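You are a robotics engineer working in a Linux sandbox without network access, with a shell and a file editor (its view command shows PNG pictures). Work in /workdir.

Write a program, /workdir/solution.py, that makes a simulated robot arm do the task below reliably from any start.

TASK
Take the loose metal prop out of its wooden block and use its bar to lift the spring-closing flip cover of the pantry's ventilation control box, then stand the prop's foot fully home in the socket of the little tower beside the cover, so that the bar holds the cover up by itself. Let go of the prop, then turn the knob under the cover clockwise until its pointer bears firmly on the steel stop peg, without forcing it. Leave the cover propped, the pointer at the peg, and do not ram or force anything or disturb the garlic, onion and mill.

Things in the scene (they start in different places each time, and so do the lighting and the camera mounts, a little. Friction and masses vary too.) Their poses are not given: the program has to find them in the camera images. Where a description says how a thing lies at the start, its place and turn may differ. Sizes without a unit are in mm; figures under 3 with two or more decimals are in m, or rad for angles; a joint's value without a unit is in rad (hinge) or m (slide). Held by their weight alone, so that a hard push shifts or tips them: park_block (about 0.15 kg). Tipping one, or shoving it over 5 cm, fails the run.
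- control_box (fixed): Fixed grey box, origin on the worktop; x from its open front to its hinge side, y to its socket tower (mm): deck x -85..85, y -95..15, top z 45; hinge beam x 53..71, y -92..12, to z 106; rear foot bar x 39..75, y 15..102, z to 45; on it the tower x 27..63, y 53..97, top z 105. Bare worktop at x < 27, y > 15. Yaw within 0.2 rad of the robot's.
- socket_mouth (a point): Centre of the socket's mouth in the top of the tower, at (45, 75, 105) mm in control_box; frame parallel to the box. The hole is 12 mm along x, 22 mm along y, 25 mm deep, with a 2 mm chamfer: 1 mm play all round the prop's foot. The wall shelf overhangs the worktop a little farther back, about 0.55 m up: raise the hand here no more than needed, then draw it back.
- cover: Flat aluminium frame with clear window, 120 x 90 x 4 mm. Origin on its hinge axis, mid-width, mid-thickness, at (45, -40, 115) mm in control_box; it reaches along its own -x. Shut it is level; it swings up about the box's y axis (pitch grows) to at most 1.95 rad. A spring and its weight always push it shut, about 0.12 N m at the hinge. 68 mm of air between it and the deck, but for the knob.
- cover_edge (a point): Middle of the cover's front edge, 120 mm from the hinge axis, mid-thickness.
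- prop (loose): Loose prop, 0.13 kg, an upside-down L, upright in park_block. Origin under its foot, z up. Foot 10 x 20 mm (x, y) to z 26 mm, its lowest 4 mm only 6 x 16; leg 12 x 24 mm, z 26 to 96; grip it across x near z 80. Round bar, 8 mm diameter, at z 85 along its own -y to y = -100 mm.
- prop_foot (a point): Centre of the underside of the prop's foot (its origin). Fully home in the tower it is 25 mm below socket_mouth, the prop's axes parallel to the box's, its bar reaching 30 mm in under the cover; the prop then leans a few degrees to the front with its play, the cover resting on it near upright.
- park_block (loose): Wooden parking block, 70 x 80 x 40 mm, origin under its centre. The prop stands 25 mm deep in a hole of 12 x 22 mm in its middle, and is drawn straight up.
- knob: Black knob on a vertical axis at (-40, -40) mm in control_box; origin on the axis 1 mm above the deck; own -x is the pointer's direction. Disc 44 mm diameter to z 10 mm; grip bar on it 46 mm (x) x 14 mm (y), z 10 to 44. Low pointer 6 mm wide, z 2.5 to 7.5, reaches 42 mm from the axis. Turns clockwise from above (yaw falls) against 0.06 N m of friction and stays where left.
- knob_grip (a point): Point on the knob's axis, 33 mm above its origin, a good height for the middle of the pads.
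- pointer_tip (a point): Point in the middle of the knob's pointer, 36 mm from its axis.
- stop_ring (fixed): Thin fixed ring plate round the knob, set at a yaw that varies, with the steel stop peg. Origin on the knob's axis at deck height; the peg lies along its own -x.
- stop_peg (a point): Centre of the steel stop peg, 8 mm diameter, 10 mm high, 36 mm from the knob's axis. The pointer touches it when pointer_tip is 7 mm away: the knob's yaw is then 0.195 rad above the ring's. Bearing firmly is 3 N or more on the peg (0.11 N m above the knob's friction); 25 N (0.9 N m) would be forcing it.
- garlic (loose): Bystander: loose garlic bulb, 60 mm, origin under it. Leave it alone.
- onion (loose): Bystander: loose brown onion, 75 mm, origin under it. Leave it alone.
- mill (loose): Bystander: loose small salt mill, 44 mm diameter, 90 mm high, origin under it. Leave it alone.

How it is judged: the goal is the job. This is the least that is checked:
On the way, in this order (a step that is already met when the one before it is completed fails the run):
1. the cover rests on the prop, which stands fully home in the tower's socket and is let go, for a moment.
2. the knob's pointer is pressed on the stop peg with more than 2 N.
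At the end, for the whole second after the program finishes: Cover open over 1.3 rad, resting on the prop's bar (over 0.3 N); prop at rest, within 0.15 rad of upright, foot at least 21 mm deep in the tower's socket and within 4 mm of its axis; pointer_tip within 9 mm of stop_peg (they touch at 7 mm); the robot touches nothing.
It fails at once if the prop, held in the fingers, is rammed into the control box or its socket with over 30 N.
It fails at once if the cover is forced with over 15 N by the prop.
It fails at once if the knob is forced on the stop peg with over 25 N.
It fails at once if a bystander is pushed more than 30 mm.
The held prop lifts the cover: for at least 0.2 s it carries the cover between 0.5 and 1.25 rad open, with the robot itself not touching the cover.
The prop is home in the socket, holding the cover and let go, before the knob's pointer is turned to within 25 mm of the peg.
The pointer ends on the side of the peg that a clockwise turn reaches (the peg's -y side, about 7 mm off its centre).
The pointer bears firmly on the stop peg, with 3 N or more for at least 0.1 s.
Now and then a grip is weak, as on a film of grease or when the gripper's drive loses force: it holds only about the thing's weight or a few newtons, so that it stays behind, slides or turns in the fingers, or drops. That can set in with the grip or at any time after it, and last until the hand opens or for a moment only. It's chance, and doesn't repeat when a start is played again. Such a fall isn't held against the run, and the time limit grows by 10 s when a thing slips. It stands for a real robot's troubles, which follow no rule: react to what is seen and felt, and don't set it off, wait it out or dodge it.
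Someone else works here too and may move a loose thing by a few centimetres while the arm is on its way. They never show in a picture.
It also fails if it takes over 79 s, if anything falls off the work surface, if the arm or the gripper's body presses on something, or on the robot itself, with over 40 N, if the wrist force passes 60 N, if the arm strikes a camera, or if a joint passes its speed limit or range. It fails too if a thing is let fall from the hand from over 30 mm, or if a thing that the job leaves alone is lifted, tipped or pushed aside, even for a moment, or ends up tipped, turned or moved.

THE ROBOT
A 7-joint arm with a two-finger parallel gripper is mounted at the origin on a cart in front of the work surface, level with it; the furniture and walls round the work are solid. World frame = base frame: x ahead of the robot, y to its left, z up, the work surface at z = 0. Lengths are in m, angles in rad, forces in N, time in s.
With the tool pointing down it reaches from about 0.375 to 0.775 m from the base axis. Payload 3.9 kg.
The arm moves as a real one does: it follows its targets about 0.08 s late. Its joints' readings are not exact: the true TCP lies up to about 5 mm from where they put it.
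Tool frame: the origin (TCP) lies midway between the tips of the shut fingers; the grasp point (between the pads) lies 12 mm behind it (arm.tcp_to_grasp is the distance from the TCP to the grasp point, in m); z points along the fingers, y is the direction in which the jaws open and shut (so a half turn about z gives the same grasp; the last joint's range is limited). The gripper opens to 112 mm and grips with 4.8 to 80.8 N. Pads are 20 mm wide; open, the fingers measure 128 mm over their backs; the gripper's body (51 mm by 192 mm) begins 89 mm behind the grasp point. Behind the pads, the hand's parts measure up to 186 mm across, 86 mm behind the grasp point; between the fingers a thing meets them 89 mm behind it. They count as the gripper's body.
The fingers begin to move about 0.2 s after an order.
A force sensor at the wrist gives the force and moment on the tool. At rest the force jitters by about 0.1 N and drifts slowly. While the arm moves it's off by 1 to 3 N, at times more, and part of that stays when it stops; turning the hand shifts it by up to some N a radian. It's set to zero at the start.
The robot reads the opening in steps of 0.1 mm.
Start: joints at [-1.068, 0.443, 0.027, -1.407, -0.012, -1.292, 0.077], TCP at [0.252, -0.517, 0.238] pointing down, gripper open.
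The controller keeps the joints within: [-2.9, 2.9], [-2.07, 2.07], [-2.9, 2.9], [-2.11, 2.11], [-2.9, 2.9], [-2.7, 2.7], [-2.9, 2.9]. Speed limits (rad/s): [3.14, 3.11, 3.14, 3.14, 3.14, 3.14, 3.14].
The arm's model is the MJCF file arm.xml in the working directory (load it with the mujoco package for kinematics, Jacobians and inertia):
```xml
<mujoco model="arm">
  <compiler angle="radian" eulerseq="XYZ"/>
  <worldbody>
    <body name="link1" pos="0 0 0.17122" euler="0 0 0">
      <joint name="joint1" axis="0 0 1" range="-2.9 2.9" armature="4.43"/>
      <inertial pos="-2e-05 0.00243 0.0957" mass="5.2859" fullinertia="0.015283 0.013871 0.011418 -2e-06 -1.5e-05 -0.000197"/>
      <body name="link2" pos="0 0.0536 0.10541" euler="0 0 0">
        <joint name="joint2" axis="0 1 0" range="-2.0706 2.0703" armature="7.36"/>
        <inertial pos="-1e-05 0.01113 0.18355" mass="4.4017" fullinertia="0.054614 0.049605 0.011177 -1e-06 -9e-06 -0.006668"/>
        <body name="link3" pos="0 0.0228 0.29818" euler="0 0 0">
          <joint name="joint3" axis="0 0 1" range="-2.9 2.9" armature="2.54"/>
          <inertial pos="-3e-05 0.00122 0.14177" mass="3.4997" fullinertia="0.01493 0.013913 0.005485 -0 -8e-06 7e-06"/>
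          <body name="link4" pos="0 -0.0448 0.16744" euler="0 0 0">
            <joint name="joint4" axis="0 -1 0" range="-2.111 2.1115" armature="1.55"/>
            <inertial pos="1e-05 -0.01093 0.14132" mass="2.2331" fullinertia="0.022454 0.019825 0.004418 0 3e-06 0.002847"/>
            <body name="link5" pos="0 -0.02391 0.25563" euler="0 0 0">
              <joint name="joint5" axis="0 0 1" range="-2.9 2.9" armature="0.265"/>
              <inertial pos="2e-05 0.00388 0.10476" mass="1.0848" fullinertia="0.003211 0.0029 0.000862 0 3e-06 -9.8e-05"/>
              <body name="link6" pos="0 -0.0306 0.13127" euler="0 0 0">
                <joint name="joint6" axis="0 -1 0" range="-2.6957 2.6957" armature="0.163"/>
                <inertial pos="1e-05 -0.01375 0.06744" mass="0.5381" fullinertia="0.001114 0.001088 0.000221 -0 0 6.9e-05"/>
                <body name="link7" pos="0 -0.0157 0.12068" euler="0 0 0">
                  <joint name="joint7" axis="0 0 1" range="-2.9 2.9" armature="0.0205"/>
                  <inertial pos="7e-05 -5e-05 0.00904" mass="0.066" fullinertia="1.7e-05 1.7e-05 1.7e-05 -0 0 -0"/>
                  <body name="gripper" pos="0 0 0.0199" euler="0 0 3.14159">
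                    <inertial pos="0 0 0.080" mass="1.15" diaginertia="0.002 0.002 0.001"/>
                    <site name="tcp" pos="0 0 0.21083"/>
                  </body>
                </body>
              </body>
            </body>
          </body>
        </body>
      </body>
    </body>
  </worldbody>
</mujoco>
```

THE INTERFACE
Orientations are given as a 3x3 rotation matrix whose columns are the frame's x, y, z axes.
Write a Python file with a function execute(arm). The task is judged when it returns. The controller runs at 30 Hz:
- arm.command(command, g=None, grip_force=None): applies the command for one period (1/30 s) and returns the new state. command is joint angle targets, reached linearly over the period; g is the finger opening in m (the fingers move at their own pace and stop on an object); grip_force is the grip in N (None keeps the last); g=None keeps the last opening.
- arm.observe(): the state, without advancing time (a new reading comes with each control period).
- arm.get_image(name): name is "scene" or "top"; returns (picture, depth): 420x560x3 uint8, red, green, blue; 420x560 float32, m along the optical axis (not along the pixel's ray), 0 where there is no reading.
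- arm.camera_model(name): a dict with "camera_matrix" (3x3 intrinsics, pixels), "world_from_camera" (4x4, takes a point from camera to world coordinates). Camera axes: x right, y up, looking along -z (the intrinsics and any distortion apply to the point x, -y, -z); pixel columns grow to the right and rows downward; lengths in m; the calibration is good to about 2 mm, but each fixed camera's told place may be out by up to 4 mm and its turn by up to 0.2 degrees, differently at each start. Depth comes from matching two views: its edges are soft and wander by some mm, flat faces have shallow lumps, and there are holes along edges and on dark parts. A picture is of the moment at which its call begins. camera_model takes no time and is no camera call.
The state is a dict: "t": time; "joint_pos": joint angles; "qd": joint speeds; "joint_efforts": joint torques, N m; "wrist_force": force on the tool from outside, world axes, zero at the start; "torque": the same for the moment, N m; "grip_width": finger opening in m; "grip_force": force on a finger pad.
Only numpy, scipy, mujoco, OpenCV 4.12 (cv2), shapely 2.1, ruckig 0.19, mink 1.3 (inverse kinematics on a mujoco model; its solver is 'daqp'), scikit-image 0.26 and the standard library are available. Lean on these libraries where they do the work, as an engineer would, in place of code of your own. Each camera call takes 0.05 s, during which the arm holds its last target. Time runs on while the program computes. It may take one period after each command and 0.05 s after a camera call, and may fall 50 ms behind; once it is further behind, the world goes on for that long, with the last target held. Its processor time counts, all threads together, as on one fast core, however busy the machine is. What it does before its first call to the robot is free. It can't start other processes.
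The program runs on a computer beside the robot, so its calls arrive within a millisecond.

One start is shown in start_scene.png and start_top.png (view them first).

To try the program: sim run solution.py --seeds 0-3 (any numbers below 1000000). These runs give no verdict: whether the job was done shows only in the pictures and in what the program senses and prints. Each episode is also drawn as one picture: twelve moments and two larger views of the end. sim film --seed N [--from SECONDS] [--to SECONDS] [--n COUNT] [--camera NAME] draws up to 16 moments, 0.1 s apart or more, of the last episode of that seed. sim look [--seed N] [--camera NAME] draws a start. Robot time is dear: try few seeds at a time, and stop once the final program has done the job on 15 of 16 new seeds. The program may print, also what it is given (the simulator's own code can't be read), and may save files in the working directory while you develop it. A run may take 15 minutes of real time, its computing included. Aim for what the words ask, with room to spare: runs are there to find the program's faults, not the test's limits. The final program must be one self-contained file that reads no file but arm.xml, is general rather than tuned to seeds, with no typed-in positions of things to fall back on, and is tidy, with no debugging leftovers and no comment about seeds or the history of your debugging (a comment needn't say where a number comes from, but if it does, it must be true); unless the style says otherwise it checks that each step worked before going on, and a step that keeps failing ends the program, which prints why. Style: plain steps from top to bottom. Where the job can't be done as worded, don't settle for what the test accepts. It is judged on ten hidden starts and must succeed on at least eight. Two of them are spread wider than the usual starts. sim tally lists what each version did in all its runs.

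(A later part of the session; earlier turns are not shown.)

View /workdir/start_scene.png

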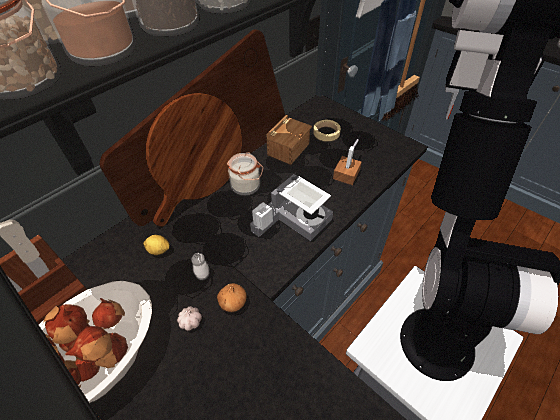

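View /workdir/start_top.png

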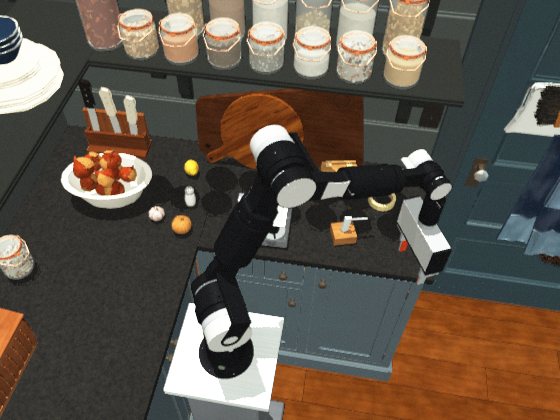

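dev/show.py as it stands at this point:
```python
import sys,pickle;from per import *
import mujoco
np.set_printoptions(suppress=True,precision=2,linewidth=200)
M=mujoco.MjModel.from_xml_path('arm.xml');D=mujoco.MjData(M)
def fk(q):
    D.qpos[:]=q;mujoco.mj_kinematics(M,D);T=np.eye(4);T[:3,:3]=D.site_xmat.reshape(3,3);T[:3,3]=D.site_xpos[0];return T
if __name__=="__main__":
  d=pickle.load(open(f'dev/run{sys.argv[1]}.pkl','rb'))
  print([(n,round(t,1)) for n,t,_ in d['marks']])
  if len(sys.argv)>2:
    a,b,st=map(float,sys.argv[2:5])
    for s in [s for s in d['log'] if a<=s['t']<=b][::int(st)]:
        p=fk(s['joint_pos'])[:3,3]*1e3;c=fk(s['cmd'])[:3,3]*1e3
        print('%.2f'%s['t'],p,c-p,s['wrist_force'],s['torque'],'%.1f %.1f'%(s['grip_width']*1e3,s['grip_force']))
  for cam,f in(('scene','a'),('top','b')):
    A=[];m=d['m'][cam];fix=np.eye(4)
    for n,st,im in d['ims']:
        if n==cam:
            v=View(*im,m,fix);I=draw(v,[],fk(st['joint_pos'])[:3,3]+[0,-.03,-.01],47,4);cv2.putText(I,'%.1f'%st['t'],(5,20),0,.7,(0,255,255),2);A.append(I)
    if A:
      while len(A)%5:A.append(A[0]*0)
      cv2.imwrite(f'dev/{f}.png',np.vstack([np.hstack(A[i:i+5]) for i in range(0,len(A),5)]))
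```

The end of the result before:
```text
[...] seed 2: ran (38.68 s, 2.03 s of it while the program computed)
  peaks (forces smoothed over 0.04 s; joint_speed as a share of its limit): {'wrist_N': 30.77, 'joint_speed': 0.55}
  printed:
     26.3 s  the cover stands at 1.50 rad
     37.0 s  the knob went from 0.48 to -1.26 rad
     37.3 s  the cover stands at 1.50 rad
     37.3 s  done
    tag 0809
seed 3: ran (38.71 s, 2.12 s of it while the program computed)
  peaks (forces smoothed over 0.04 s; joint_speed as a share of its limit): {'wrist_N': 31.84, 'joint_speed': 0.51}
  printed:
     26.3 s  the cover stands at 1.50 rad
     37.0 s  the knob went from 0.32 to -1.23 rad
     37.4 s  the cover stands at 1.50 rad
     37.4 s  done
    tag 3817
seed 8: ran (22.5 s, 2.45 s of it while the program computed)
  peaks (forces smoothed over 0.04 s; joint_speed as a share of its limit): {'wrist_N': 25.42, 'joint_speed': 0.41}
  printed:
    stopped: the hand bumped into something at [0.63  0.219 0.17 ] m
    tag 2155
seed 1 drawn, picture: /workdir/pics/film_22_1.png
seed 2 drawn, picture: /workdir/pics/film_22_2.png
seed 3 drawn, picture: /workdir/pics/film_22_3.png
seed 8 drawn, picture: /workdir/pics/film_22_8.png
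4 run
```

```bash
cd /workdir; cat > dev/ins.py <<'E'
from show import *
for tag in sys.argv[1].split(','):
    d=pickle.load(open(f'dev/run{tag}.pkl','rb'));L=d['log'];a,b=float(sys.argv[2]),float(sys.argv[3]);L=[s for s in L if a<=s['t']<=b];F0=L[0]['wrist_force'];print(tag)
    for s in L[::int(sys.argv[4])]:
        p=fk(s['joint_pos'])[:3,3]*1e3;c=fk(s['cmd'])[:3,3]*1e3
        print('%.2f'%s['t'],p.round(1),(c-p).round(1),(s['wrist_force']-F0).round(1),'%.1f %.0f'%(s['grip_width']*1e3,s['grip_force']))
E
python dev/ins.py 1343,2155 17.3 22 2; python dev/ins.py 0809,3817 17.3 22 3
```

View /workdir/pics/film_22_8.png

```text
1343
17.31 [545.6  99.8 169.2] [-0.  -0.   0.3] [0. 0. 0.] 11.6 65
17.38 [545.6  99.8 169.2] [-0.  -0.   0.3] [-0.1 -0.1  0. ] 11.6 65
17.44 [545.6  99.8 169.2] [-0.  -0.   0.3] [-0.  -0.1  0.1] 11.6 65
17.51 [545.6  99.8 169.2] [-0.  -0.   0.1] [-0.  -0.  -0.1] 11.6 65
17.57 [545.6  99.8 169.2] [-0.  -0.  -0.4] [-0.1 -0.1  0.1] 11.6 65
17.64 [545.6  99.8 169.2] [-0.  -0.  -0.9] [ 0.  -0.1  0. ] 11.6 65
17.71 [545.6  99.8 169.2] [-0.  -0.  -1.3] [-0.1 -0.1  0.1] 11.6 65
17.77 [545.6  99.8 169.2] [-0.  -0.1 -1.8] [-0.  -0.1  0.1] 11.6 65
17.84 [545.8  99.8 169.2] [-0.2 -0.1 -2.3] [-0.3 -0.1  0.2] 11.6 65
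17.91 [546.6  99.8 168.9] [-1.  -0.1 -2.4] [ 0.2 -0.4  0.5] 11.6 65
17.98 [546.8  99.9 168.2] [-1.3 -0.1 -2.1] [ 0.1 -0.3  0.5] 11.6 65
18.04 [546.4  99.8 167.2] [-0.9 -0.  -1.6] [-0.  -0.2  0.3] 11.6 65
18.11 [546.1  99.7 166.3] [-0.5  0.1 -1.1] [ 0.2 -0.3  0.4] 11.6 65
18.18 [545.9  99.7 165.7] [-0.4  0.1 -0.9] [ 0.1 -0.6  0.5] 11.6 65
18.24 [545.8  99.6 165.1] [-0.2  0.1 -0.8] [ 0.1 -0.5  0.7] 11.6 65
18.31 [545.8  99.6 164.5] [-0.2  0.1 -0.7] [ 0.2 -0.7  0.4] 11.6 65
18.38 [545.7  99.6 164.1] [-0.1  0.1 -0.6] [ 0.1 -0.7  0.7] 11.6 65
18.44 [545.7  99.6 163.6] [-0.1  0.1 -0.5] [-0.1 -0.5  0.8] 11.6 65
18.51 [545.6  99.6 163.1] [-0.   0.1 -0.5] [-0.3 -0.6  0.5] 11.6 65
18.57 [545.6  99.6 162.7] [-0.   0.1 -0.5] [-0.2 -0.5  0.4] 11.6 65
18.64 [545.6  99.6 162.2] [-0.   0.1 -0.5] [ 0.  -0.7  0.6] 11.6 65
18.71 [545.6  99.6 161.8] [-0.   0.1 -0.5] [-0.1 -0.8  0.5] 11.6 65
18.77 [545.6  99.6 161.4] [-0.   0.1 -0.5] [-0.2 -0.6  0.4] 11.6 65
18.84 [545.6  99.6 160.9] [-0.   0.1 -0.5] [-0.1 -0.5  0.5] 11.6 65
18.91 [545.6  99.6 160.5] [-0.   0.1 -0.5] [ 0.  -0.8  0.4] 11.6 65
18.98 [545.6  99.7 160. ] [-0.   0.1 -0.5] [-0.1 -0.7  0.5] 11.6 65
19.04 [545.6  99.7 159.6] [-0.   0.1 -0.4] [-0.1 -0.9  0.4] 11.6 65
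19.11 [545.6  99.7 159.2] [-0.   0.1 -0.5] [-0.2 -0.9  0.4] 11.6 65
19.18 [545.6  99.7 158.7] [-0.   0.1 -0.5] [-0.4 -0.8  1.7] 11.6 65
19.24 [545.7  99.7 158.6] [ 0.5  0.7 -0.6] [-0.8 -0.5  5. ] 11.6 65
19.31 [545.7  99.7 158.3] [ 1.7  1.8 -0.2] [-0.8 -0.6 14.2] 11.6 65
19.38 [546.1  99.8 158.1] [2.1 2.7 0.1] [-4.6 -0.8 19.4] 11.6 65
19.44 [547.4 100.1 158.3] [1.2 3.2 0. ] [-5.8 -0.6 20.8] 11.6 65
19.51 [547.4 100.1 158.3] [0.9 3.6 0.1] [-6.2 -0.6 21. ] 11.6 65
19.57 [547.4 100.1 158.3] [0.1 3.7 0.2] [-6.  -0.5 20.6] 11.6 65
19.64 [547.4 100.1 158.4] [-1.1  3.5  0.4] [-6.2 -0.7 20.8] 11.6 65
19.71 [547.4 100.1 158.3] [-2.6  2.9  0.5] [-5.7 -0.2 25.3] 11.6 65
19.77 [547.  100.  158.3] [-2.2  2.9  0.6] [-1.9  0.4 26.7] 11.6 65
19.84 [547.  100.  158.3] [-1.5  2.2  0.4] [-2.4  0.4 27.5] 11.6 65
19.91 [547.  100.  158.3] [-0.8  1.3  0.3] [-2.3  0.4 27.5] 11.6 65
19.98 [547.  100.  158.3] [-0.1  0.5  0.1] [-2.4  0.5 27.5] 11.6 65
20.04 [547.  100.  158.3] [0.3 0.1 0.1] [-2.5  0.4 27.7] 11.6 65
20.11 [547.  100.  158.3] [0.3 0.1 0.1] [-2.3  0.6 27.6] 11.6 65
20.18 [547.  100.  158.3] [0.3 0.1 0.1] [-2.5  0.6 27.6] 11.6 65
20.24 [547.  100.  158.3] [0.3 0.1 0.1] [-2.4  0.4 27.5] 11.6 65
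20.41 [547.  100.  158.3] [0.3 0.1 0.1] [-2.3  0.5 27.5] 11.6 65
20.85 [547.  100.  158.3] [0.3 0.1 0.3] [-2.4  0.5 27.5] 11.6 65
20.92 [547.  100.  158.3] [0.3 0.1 1.2] [-2.4  0.6 27.5] 11.6 65
20.98 [547.1 100.  158.3] [0.2 0.1 2.8] [-3.3 -0.  21.6] 11.6 65
21.05 [547.  100.  158.5] [0.4 0.1 5. ] [-0.8  0.5 10.4] 11.6 65
21.12 [546.5  99.9 158.8] [0.9 0.2 4.7] [ 0.2 -0.5  0.5] 11.6 65
21.18 [546.   99.7 158.9] [1.4 0.4 0.6] [ 0.4 -0.5 -0.1] 11.6 65
2155
17.32 [629.2 219.1 169.1] [-0.  -0.1  0.4] [0. 0. 0.] 11.6 65
17.39 [629.3 219.1 169.1] [-0.  -0.   0.2] [-0.1 -0.1 -0. ] 11.6 65
17.46 [629.3 219.1 169.1] [-0.  -0.  -0.3] [-0. -0.  0.] 11.6 65
17.52 [629.3 219.1 169.1] [-0.  -0.  -0.7] [ 0.  -0.  -0.1] 11.6 65
17.59 [629.3 219.  169.1] [-0.   0.  -1.2] [-0.  0.  0.] 11.6 65
17.66 [629.3 219.  169.1] [-0.   0.  -1.7] [-0.   0.   0.1] 11.6 65
17.73 [629.3 219.  169.1] [-0.1  0.  -2.1] [-0.5 -0.1 -0. ] 11.6 65
17.79 [630.  219.2 169.1] [-0.8 -0.2 -2.6] [ 0.4 -0.2  0.5] 11.6 65
17.86 [630.2 219.3 168.6] [-0.9 -0.2 -2.6] [ 0.2 -0.1  0.2] 11.6 65
17.93 [629.9 219.2 167.9] [-0.7 -0.1 -2.3] [ 0.  -0.7  0.4] 11.6 65
17.99 [629.7 219.1 166.8] [-0.4 -0.1 -1.6] [ 0.1 -0.4  0.4] 11.6 65
18.06 [629.5 219.  165.8] [-0.2  0.  -1.1] [ 0.3 -0.1  0.3] 11.6 65
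18.12 [629.4 219.  165.1] [-0.1  0.  -0.8] [ 0.  -0.4  0.2] 11.6 65
18.19 [629.3 219.  164.5] [-0.1  0.1 -0.7] [-0.1 -0.3  0.2] 11.6 65
18.26 [629.3 219.  164. ] [-0.1  0.1 -0.6] [ 0.3 -0.3  0.2] 11.6 65
18.32 [629.3 219.  163.5] [-0.   0.1 -0.5] [ 0.2 -0.3  0.2] 11.6 65
18.39 [629.3 219.  163. ] [-0.   0.1 -0.5] [ 0.  -0.3  0.3] 11.6 65
18.46 [629.3 219.  162.5] [-0.   0.1 -0.5] [-0.  -0.4  0.2] 11.6 65
18.52 [629.2 219.  162.1] [-0.   0.1 -0.5] [-0.1 -0.3  0.4] 11.6 65
18.59 [629.2 219.  161.6] [-0.   0.  -0.5] [ 0.1 -0.3  0.4] 11.6 65
18.66 [629.2 219.  161.2] [ 0.   0.  -0.5] [ 0.2 -0.4  0.3] 11.6 65
18.73 [629.2 219.  160.8] [-0.   0.  -0.5] [ 0.  -0.4  0.4] 11.6 65
18.79 [629.2 219.  160.3] [ 0.   0.  -0.5] [ 0.  -0.4  0.2] 11.6 65
18.86 [629.2 219.  159.9] [ 0.   0.  -0.5] [-0.1 -0.3  0.5] 11.6 65
18.93 [629.2 219.  159.4] [ 0.   0.  -0.4] [-0.2 -0.1  0.3] 11.6 65
18.99 [629.2 219.  159. ] [ 0.   0.  -0.4] [-0.2 -0.3  0.4] 11.6 65
19.06 [629.2 219.  158.6] [ 0.   0.  -0.4] [-0.2 -0.3  0.4] 11.6 65
19.12 [629.2 219.  158.1] [ 0.  -0.  -0.4] [-0.3 -0.4  0.5] 11.6 65
19.19 [629.3 219.  157.8] [-0.  -0.  -0.6] [-0.6 -0.5  4.1] 11.6 65
19.26 [629.3 219.  157.8] [ 1.2  1.1 -0.6] [-1.  -0.8  7.7] 11.6 65
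19.32 [629.7 219.1 157.5] [ 1.9  2.1 -0.2] [-4.4 -2.5 16.5] 11.6 65
19.39 [631.  219.5 157.5] [ 1.3  2.6 -0.1] [-5.  -2.7 16.8] 11.8 65
19.46 [631.2 219.5 157.5] [1.2 3.1 0.1] [-6.3 -3.1 18.1] 11.8 65
19.52 [631.3 219.5 157.5] [0.5 3.4 0.2] [-6.1 -3.1 18. ] 11.8 65
19.59 [631.2 219.5 157.5] [-0.6  3.4  0.3] [-6.3 -3.  17.6] 11.8 65
19.66 [631.2 219.5 157.5] [-2.1  3.1  0.5] [-6.  -2.6 19.8] 11.8 65
19.73 [630.9 219.4 157.3] [-2.6  3.   0.7] [-2.3 -1.6 27.6] 11.6 65
19.79 [630.8 219.3 157.3] [-2.   2.6  0.6] [-2.2 -1.5 25.6] 11.6 65
19.86 [630.8 219.3 157.3] [-1.3  1.8  0.5] [-2.1 -1.6 26.1] 11.6 65
19.93 [630.8 219.3 157.3] [-0.5  1.   0.3] [-2.6 -0.6 25.6] 11.6 65
19.99 [630.8 219.3 157.3] [0.1 0.3 0.1] [-2.6 -0.5 25.5] 11.6 65
20.06 [630.9 219.3 157.3] [0.2 0.1 0. ] [-3.6 -1.3 21. ] 11.6 65
20.12 [630.9 219.3 157.3] [0.2 0.1 0. ] [-3.7 -1.4 21.2] 11.6 65
20.19 [630.9 219.3 157.3] [0.2 0.1 0. ] [-3.6 -1.5 21.2] 11.6 65
20.26 [630.9 219.3 157.3] [0.2 0.1 0. ] [-3.8 -1.4 21.1] 11.6 65
20.43 [630.9 219.3 157.3] [0.2 0.1 0. ] [-3.7 -1.5 21.2] 11.6 65
20.83 [630.9 219.3 157.3] [0.2 0.1 0.2] [-3.6 -1.4 21.2] 11.6 65
20.90 [630.9 219.3 157.3] [0.2 0.1 1.1] [-3.7 -1.5 20.7] 11.6 65
20.97 [630.8 219.3 157.5] [0.3 0.1 2.6] [-2.3 -0.6 13. ] 11.6 65
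21.03 [630.7 219.3 157.8] [0.4 0.1 4.8] [-1.   0.4  3.9] 11.6 65
21.10 [630.1 219.  158.5] [1.  0.4 4.1] [-0.9 -0.1 -0.2] 11.6 65
21.17 [630. 219. 159.] [ 1.1  0.5 -0.5] [-0.4 -0.7  0.2] 11.6 65
0809
17.30 [540.3  92.2 170. ] [-0.  -0.   0.3] [0. 0. 0.] 11.6 65
17.40 [540.3  92.2 170. ] [-0.   0.  -0.2] [-0.   0.  -0.1] 11.6 65
17.50 [540.3  92.1 170. ] [-0.1  0.1 -0.9] [ 0.2 -0.1 -0.1] 11.6 65
17.60 [540.3  92.1 170. ] [-0.1  0.1 -1.6] [ 0.2 -0.1  0. ] 11.6 65
17.70 [540.5  92.1 170. ] [-0.2  0.1 -2.3] [-0.3 -0.7  0. ] 11.6 65
17.80 [541.5  92.3 169.3] [-1.2 -0.1 -2.3] [ 0.3 -0.5  0.9] 11.6 65
17.90 [541.1  92.2 167.9] [-0.9 -0.  -1.5] [-0.1 -0.4  0.5] 11.6 65
18.00 [540.7  92.1 166.8] [-0.4  0.1 -1. ] [ 0.1 -0.4  0.6] 11.6 65
18.10 [540.5  92.1 165.9] [-0.2  0.1 -0.7] [ 0.1 -0.2  0.6] 11.6 65
18.20 [540.4  92.1 165.2] [-0.1  0.1 -0.6] [ 0.1 -0.4  0.9] 11.6 65
18.30 [540.3  92.1 164.5] [-0.1  0.1 -0.5] [ 0.1 -0.1  1. ] 11.6 65
18.40 [540.3  92.1 163.8] [-0.   0.1 -0.5] [ 0.1 -0.2  0.8] 11.6 65
18.50 [540.3  92.1 163.2] [-0.   0.1 -0.4] [-0.1  0.1  0.7] 11.6 65
18.60 [540.3  92.1 162.6] [ 0.   0.1 -0.4] [-0.  -0.2  0.5] 11.6 65
18.70 [540.3  92.1 162. ] [-0.   0.1 -0.4] [-0.  -0.5  0.9] 11.6 65
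18.80 [540.3  92.1 161.4] [ 0.   0.1 -0.4] [ 0.1 -0.2  0.8] 11.6 65
18.90 [540.3  92.1 160.8] [ 0.   0.1 -0.4] [-0.  -0.1  0.7] 11.6 65
19.00 [540.3  92.1 160.2] [ 0.   0.1 -0.4] [-0.1 -0.1  0.6] 11.6 65
19.10 [540.3  92.1 159.5] [ 0.   0.1 -0.4] [-0.2 -0.2  0.7] 11.6 65
19.20 [540.2  92.1 158.9] [ 0.   0.1 -0.4] [-0.3 -0.2  0.8] 11.6 65
19.30 [540.2  92.1 158.3] [ 0.   0.1 -0.4] [-0.  -0.2  0.8] 11.6 65
19.40 [540.2  92.1 157.7] [ 0.   0.1 -0.4] [-0.1 -0.3  0.8] 11.6 65
19.50 [540.2  92.1 157.1] [ 0.   0.1 -0.4] [ 0.  -0.3  0.6] 11.6 65
19.60 [540.2  92.1 156.5] [ 0.   0.  -0.4] [-0.3 -0.3  0.7] 11.6 65
19.70 [540.2  92.2 155.9] [ 0.   0.  -0.4] [-0.3 -0.3  0.6] 11.6 65
19.80 [540.2  92.2 155.3] [ 0.   0.  -0.4] [-0.3 -0.3  0.9] 11.6 65
19.90 [540.2  92.2 154.7] [ 0.   0.  -0.4] [-0.4 -0.2  0.6] 11.6 65
20.00 [540.2  92.2 154. ] [ 0.   0.  -0.7] [-0.2 -0.4  0.6] 11.6 65
20.10 [540.3  92.1 153. ] [-0.  0. -1.] [-0.4 -0.   0.5] 11.6 65
20.20 [540.3  92.  151.6] [-0.   0.2 -1. ] [-0.4 -0.1  0.7] 11.6 65
20.30 [540.3  92.  150.1] [ 0.   0.2 -0.9] [-0.5 -0.4  0.7] 11.6 65
20.40 [540.2  92.  148.7] [ 0.   0.2 -0.9] [-0.2 -0.3  0.7] 11.6 65
20.50 [540.2  92.  147.4] [ 0.   0.2 -0.9] [-0.4 -0.2  0.7] 11.6 65
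20.60 [540.2  92.  146. ] [ 0.   0.1 -0.9] [-0.4 -0.2  0.8] 11.6 65
20.70 [540.2  92.1 144.6] [ 0.   0.1 -0.7] [-0.3 -0.   0.7] 11.6 65
20.80 [540.2  92.1 143.6] [ 0.1  0.1 -0.3] [-0.6 -0.4  0.9] 11.6 65
20.90 [540.2  92.1 143. ] [ 0.   0.1 -0.4] [-0.8 -0.7  1. ] 11.6 65
21.00 [540.2  92.1 142.4] [ 0.   0.1 -0.4] [-0.6 -0.2  1. ] 11.6 65
21.10 [540.2  92.1 141.8] [ 0.   0.1 -0.4] [-0.5  0.   0.9] 11.6 65
21.20 [540.2  92.1 141.2] [ 0.   0.1 -0.4] [-0.9 -0.2  0.9] 11.6 65
21.30 [540.2  92.1 140.5] [ 0.   0.1 -0.4] [-0.9  0.   0.8] 11.6 65
21.40 [540.2  92.1 139.9] [ 0.   0.1 -0.4] [-0.7 -0.3  0.8] 11.6 65
21.50 [540.2  92.1 139.2] [ 0.   0.  -0.4] [-0.5 -0.2  0.9] 11.6 65
21.60 [540.2  92.2 138.6] [ 0.   0.  -0.4] [-0.9 -0.3  1.1] 11.6 65
21.70 [540.2  92.1 138. ] [ 0.   0.1 -0.4] [-0.9  0.   1.3] 11.6 65
21.80 [540.2  92.  137.4] [ 0.   0.2 -0.4] [-0.9 -0.4  0.9] 11.6 65
21.90 [540.3  92.  137.2] [-0.1  0.2 -0.6] [-1.8 -0.5  6.7] 11.6 65
22.00 [540.4  92.  137.2] [-0.2  0.2 -0.8] [-2.3 -0.8  7.1] 11.6 65
3817
17.32 [598.   97.9 169.1] [-0.  -0.  -0.4] [0. 0. 0.] 11.6 65
17.43 [598.   97.8 169.2] [-0.  -0.  -1.1] [-0.2  0.1  0.1] 11.6 65
17.52 [598.   97.8 169.2] [-0.   0.  -1.8] [-0.1  0.2 -0.1] 11.6 65
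17.62 [598.5  97.9 169.2] [-0.5 -0.  -2.5] [-0.4 -0.7 -0. ] 11.6 65
17.73 [599.2  98.1 168.4] [-1.2 -0.2 -2.4] [ 0.5 -0.2  0.7] 11.6 65
17.82 [598.5  97.9 166.8] [-0.6 -0.1 -1.4] [-0.2  0.1  0.1] 11.6 65
17.93 [598.2  97.9 165.6] [-0.3 -0.1 -0.9] [ 0.2 -0.   0.4] 11.6 65
18.02 [598.1  97.9 164.7] [-0.1 -0.  -0.7] [ 0.1 -0.4  0.5] 11.6 65
18.12 [598.   97.9 164. ] [-0.  -0.  -0.6] [-0.1 -0.4  0.5] 11.6 65
18.23 [598.   97.9 163.3] [ 0.  -0.  -0.5] [ 0.3 -0.4  0.7] 11.6 65
18.32 [598.   97.8 162.6] [ 0.   0.  -0.5] [ 0.2 -0.   0.7] 11.6 65
18.43 [598.   97.7 162. ] [-0.   0.2 -0.5] [-0.  -0.6  0.6] 11.6 65
18.52 [598.   97.7 161.3] [-0.   0.2 -0.5] [ 0.3 -0.4  0.7] 11.6 65
18.62 [598.   97.7 160.7] [-0.   0.2 -0.5] [ 0.1 -0.4  0.6] 11.6 65
18.73 [598.   97.7 160. ] [-0.   0.1 -0.5] [ 0.1 -0.2  0.4] 11.6 65
18.82 [598.   97.7 159.4] [-0.   0.1 -0.5] [-0.  -0.4  0.5] 11.6 65
18.93 [598.   97.7 158.7] [-0.   0.1 -0.5] [-0.  -0.2  0.6] 11.6 65
19.02 [598.1  97.7 158.3] [ 0.6  0.6 -0.6] [-0.6 -0.6  4.3] 11.6 65
19.12 [597.8  97.7 157. ] [2.2 1.6 0.5] [-1.1 -0.2  1.6] 11.6 65
19.23 [597.7  97.6 155.1] [2.3 1.6 1.8] [-0.5 -0.7  0.3] 11.6 65
19.32 [598.   97.7 154.9] [2.  1.6 1.3] [-2.5 -0.9  1.1] 11.6 65
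19.43 [598.   97.7 154.9] [1.8 1.6 0.7] [-3.2 -1.1  1.3] 11.6 65
19.52 [598.1  97.7 154.9] [1.5 1.5 0.2] [-4.2 -1.3  1.3] 11.6 65
19.62 [598.2  97.7 154.9] [ 0.9  1.5 -0.3] [-5.5 -1.5  1.6] 11.6 65
19.73 [598.2  97.8 154.9] [ 0.2  1.5 -0.8] [-6.9 -1.7  2.1] 11.6 65
19.82 [598.2  97.8 154.5] [ 0.1  1.9 -0.9] [-6.7 -0.9  2.1] 11.6 65
19.93 [598.2  97.8 154.1] [-0.1  2.3 -1. ] [-7.  -0.7  2.5] 11.6 65
20.02 [598.2  97.8 154. ] [-0.4  2.6 -1.3] [-7.2 -0.5  1.9] 11.6 65
20.12 [598.1  97.8 153.5] [-0.8  3.  -1.2] [-6.7 -0.6  1.9] 11.6 65
20.23 [597.9  97.8 152.6] [-1.4  3.  -1.6] [-5.9 -0.4  2.1] 11.6 65
20.32 [597.8  97.8 151.4] [-1.8  3.  -1.6] [-5.  -0.5  1.7] 11.6 65
20.43 [597.7  97.8 150.3] [-2.2  3.  -1.7] [-4.4 -0.5  1.4] 11.6 65
20.52 [597.5  97.9 149.2] [-2.4  2.8 -2. ] [-3.5 -0.6  1.2] 11.6 65
20.62 [597.4  98.4 148.1] [-2.5  2.3 -2.2] [-2.6 -0.9  0.8] 11.6 65
20.73 [597.2  99.  146.8] [-2.4  1.7 -2.3] [-1.2 -3.3  1.5] 11.6 65
20.82 [596.9  99.1 145.6] [-2.1  1.3 -2.4] [-0.2 -4.1  1.4] 11.6 65
20.93 [596.2  99.1 143.8] [-1.4  0.8 -1.6] [ 0.5 -4.2  1.7] 11.6 65
21.02 [595.6  99.  142.3] [-0.8  0.5 -0.8] [ 0.  -3.4  1.3] 11.6 65
21.12 [595.6  99.  141.7] [-0.7  0.2 -0.7] [ 0.5 -3.5  1.7] 11.6 65
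21.23 [595.5  99.  141.1] [-0.7 -0.1 -0.7] [ 0.7 -3.4  2. ] 11.6 65
21.32 [595.5  99.  140.5] [-0.6 -0.5 -0.7] [ 1.3 -3.5  2. ] 11.6 65
21.43 [595.4  99.  139.9] [-0.6 -0.8 -0.7] [ 1.7 -3.6  2.2] 11.6 65
21.52 [595.4  99.  139.3] [-0.5 -1.1 -0.7] [ 2.1 -3.6  2.1] 11.6 65
21.62 [595.4  99.  138.8] [-0.4 -1.4 -0.6] [ 2.2 -3.5  2.4] 11.6 65
21.73 [595.3  99.  138.2] [-0.2 -1.7 -0.6] [ 2.7 -3.4  2.6] 11.6 65
21.82 [595.3  99.  137.6] [-0.  -2.  -0.6] [ 2.7 -3.6  2.5] 11.6 65
21.93 [595.4  98.9 137.5] [ 0.1 -2.  -0.7] [ 1.6 -1.3  8.5] 11.6 65
```

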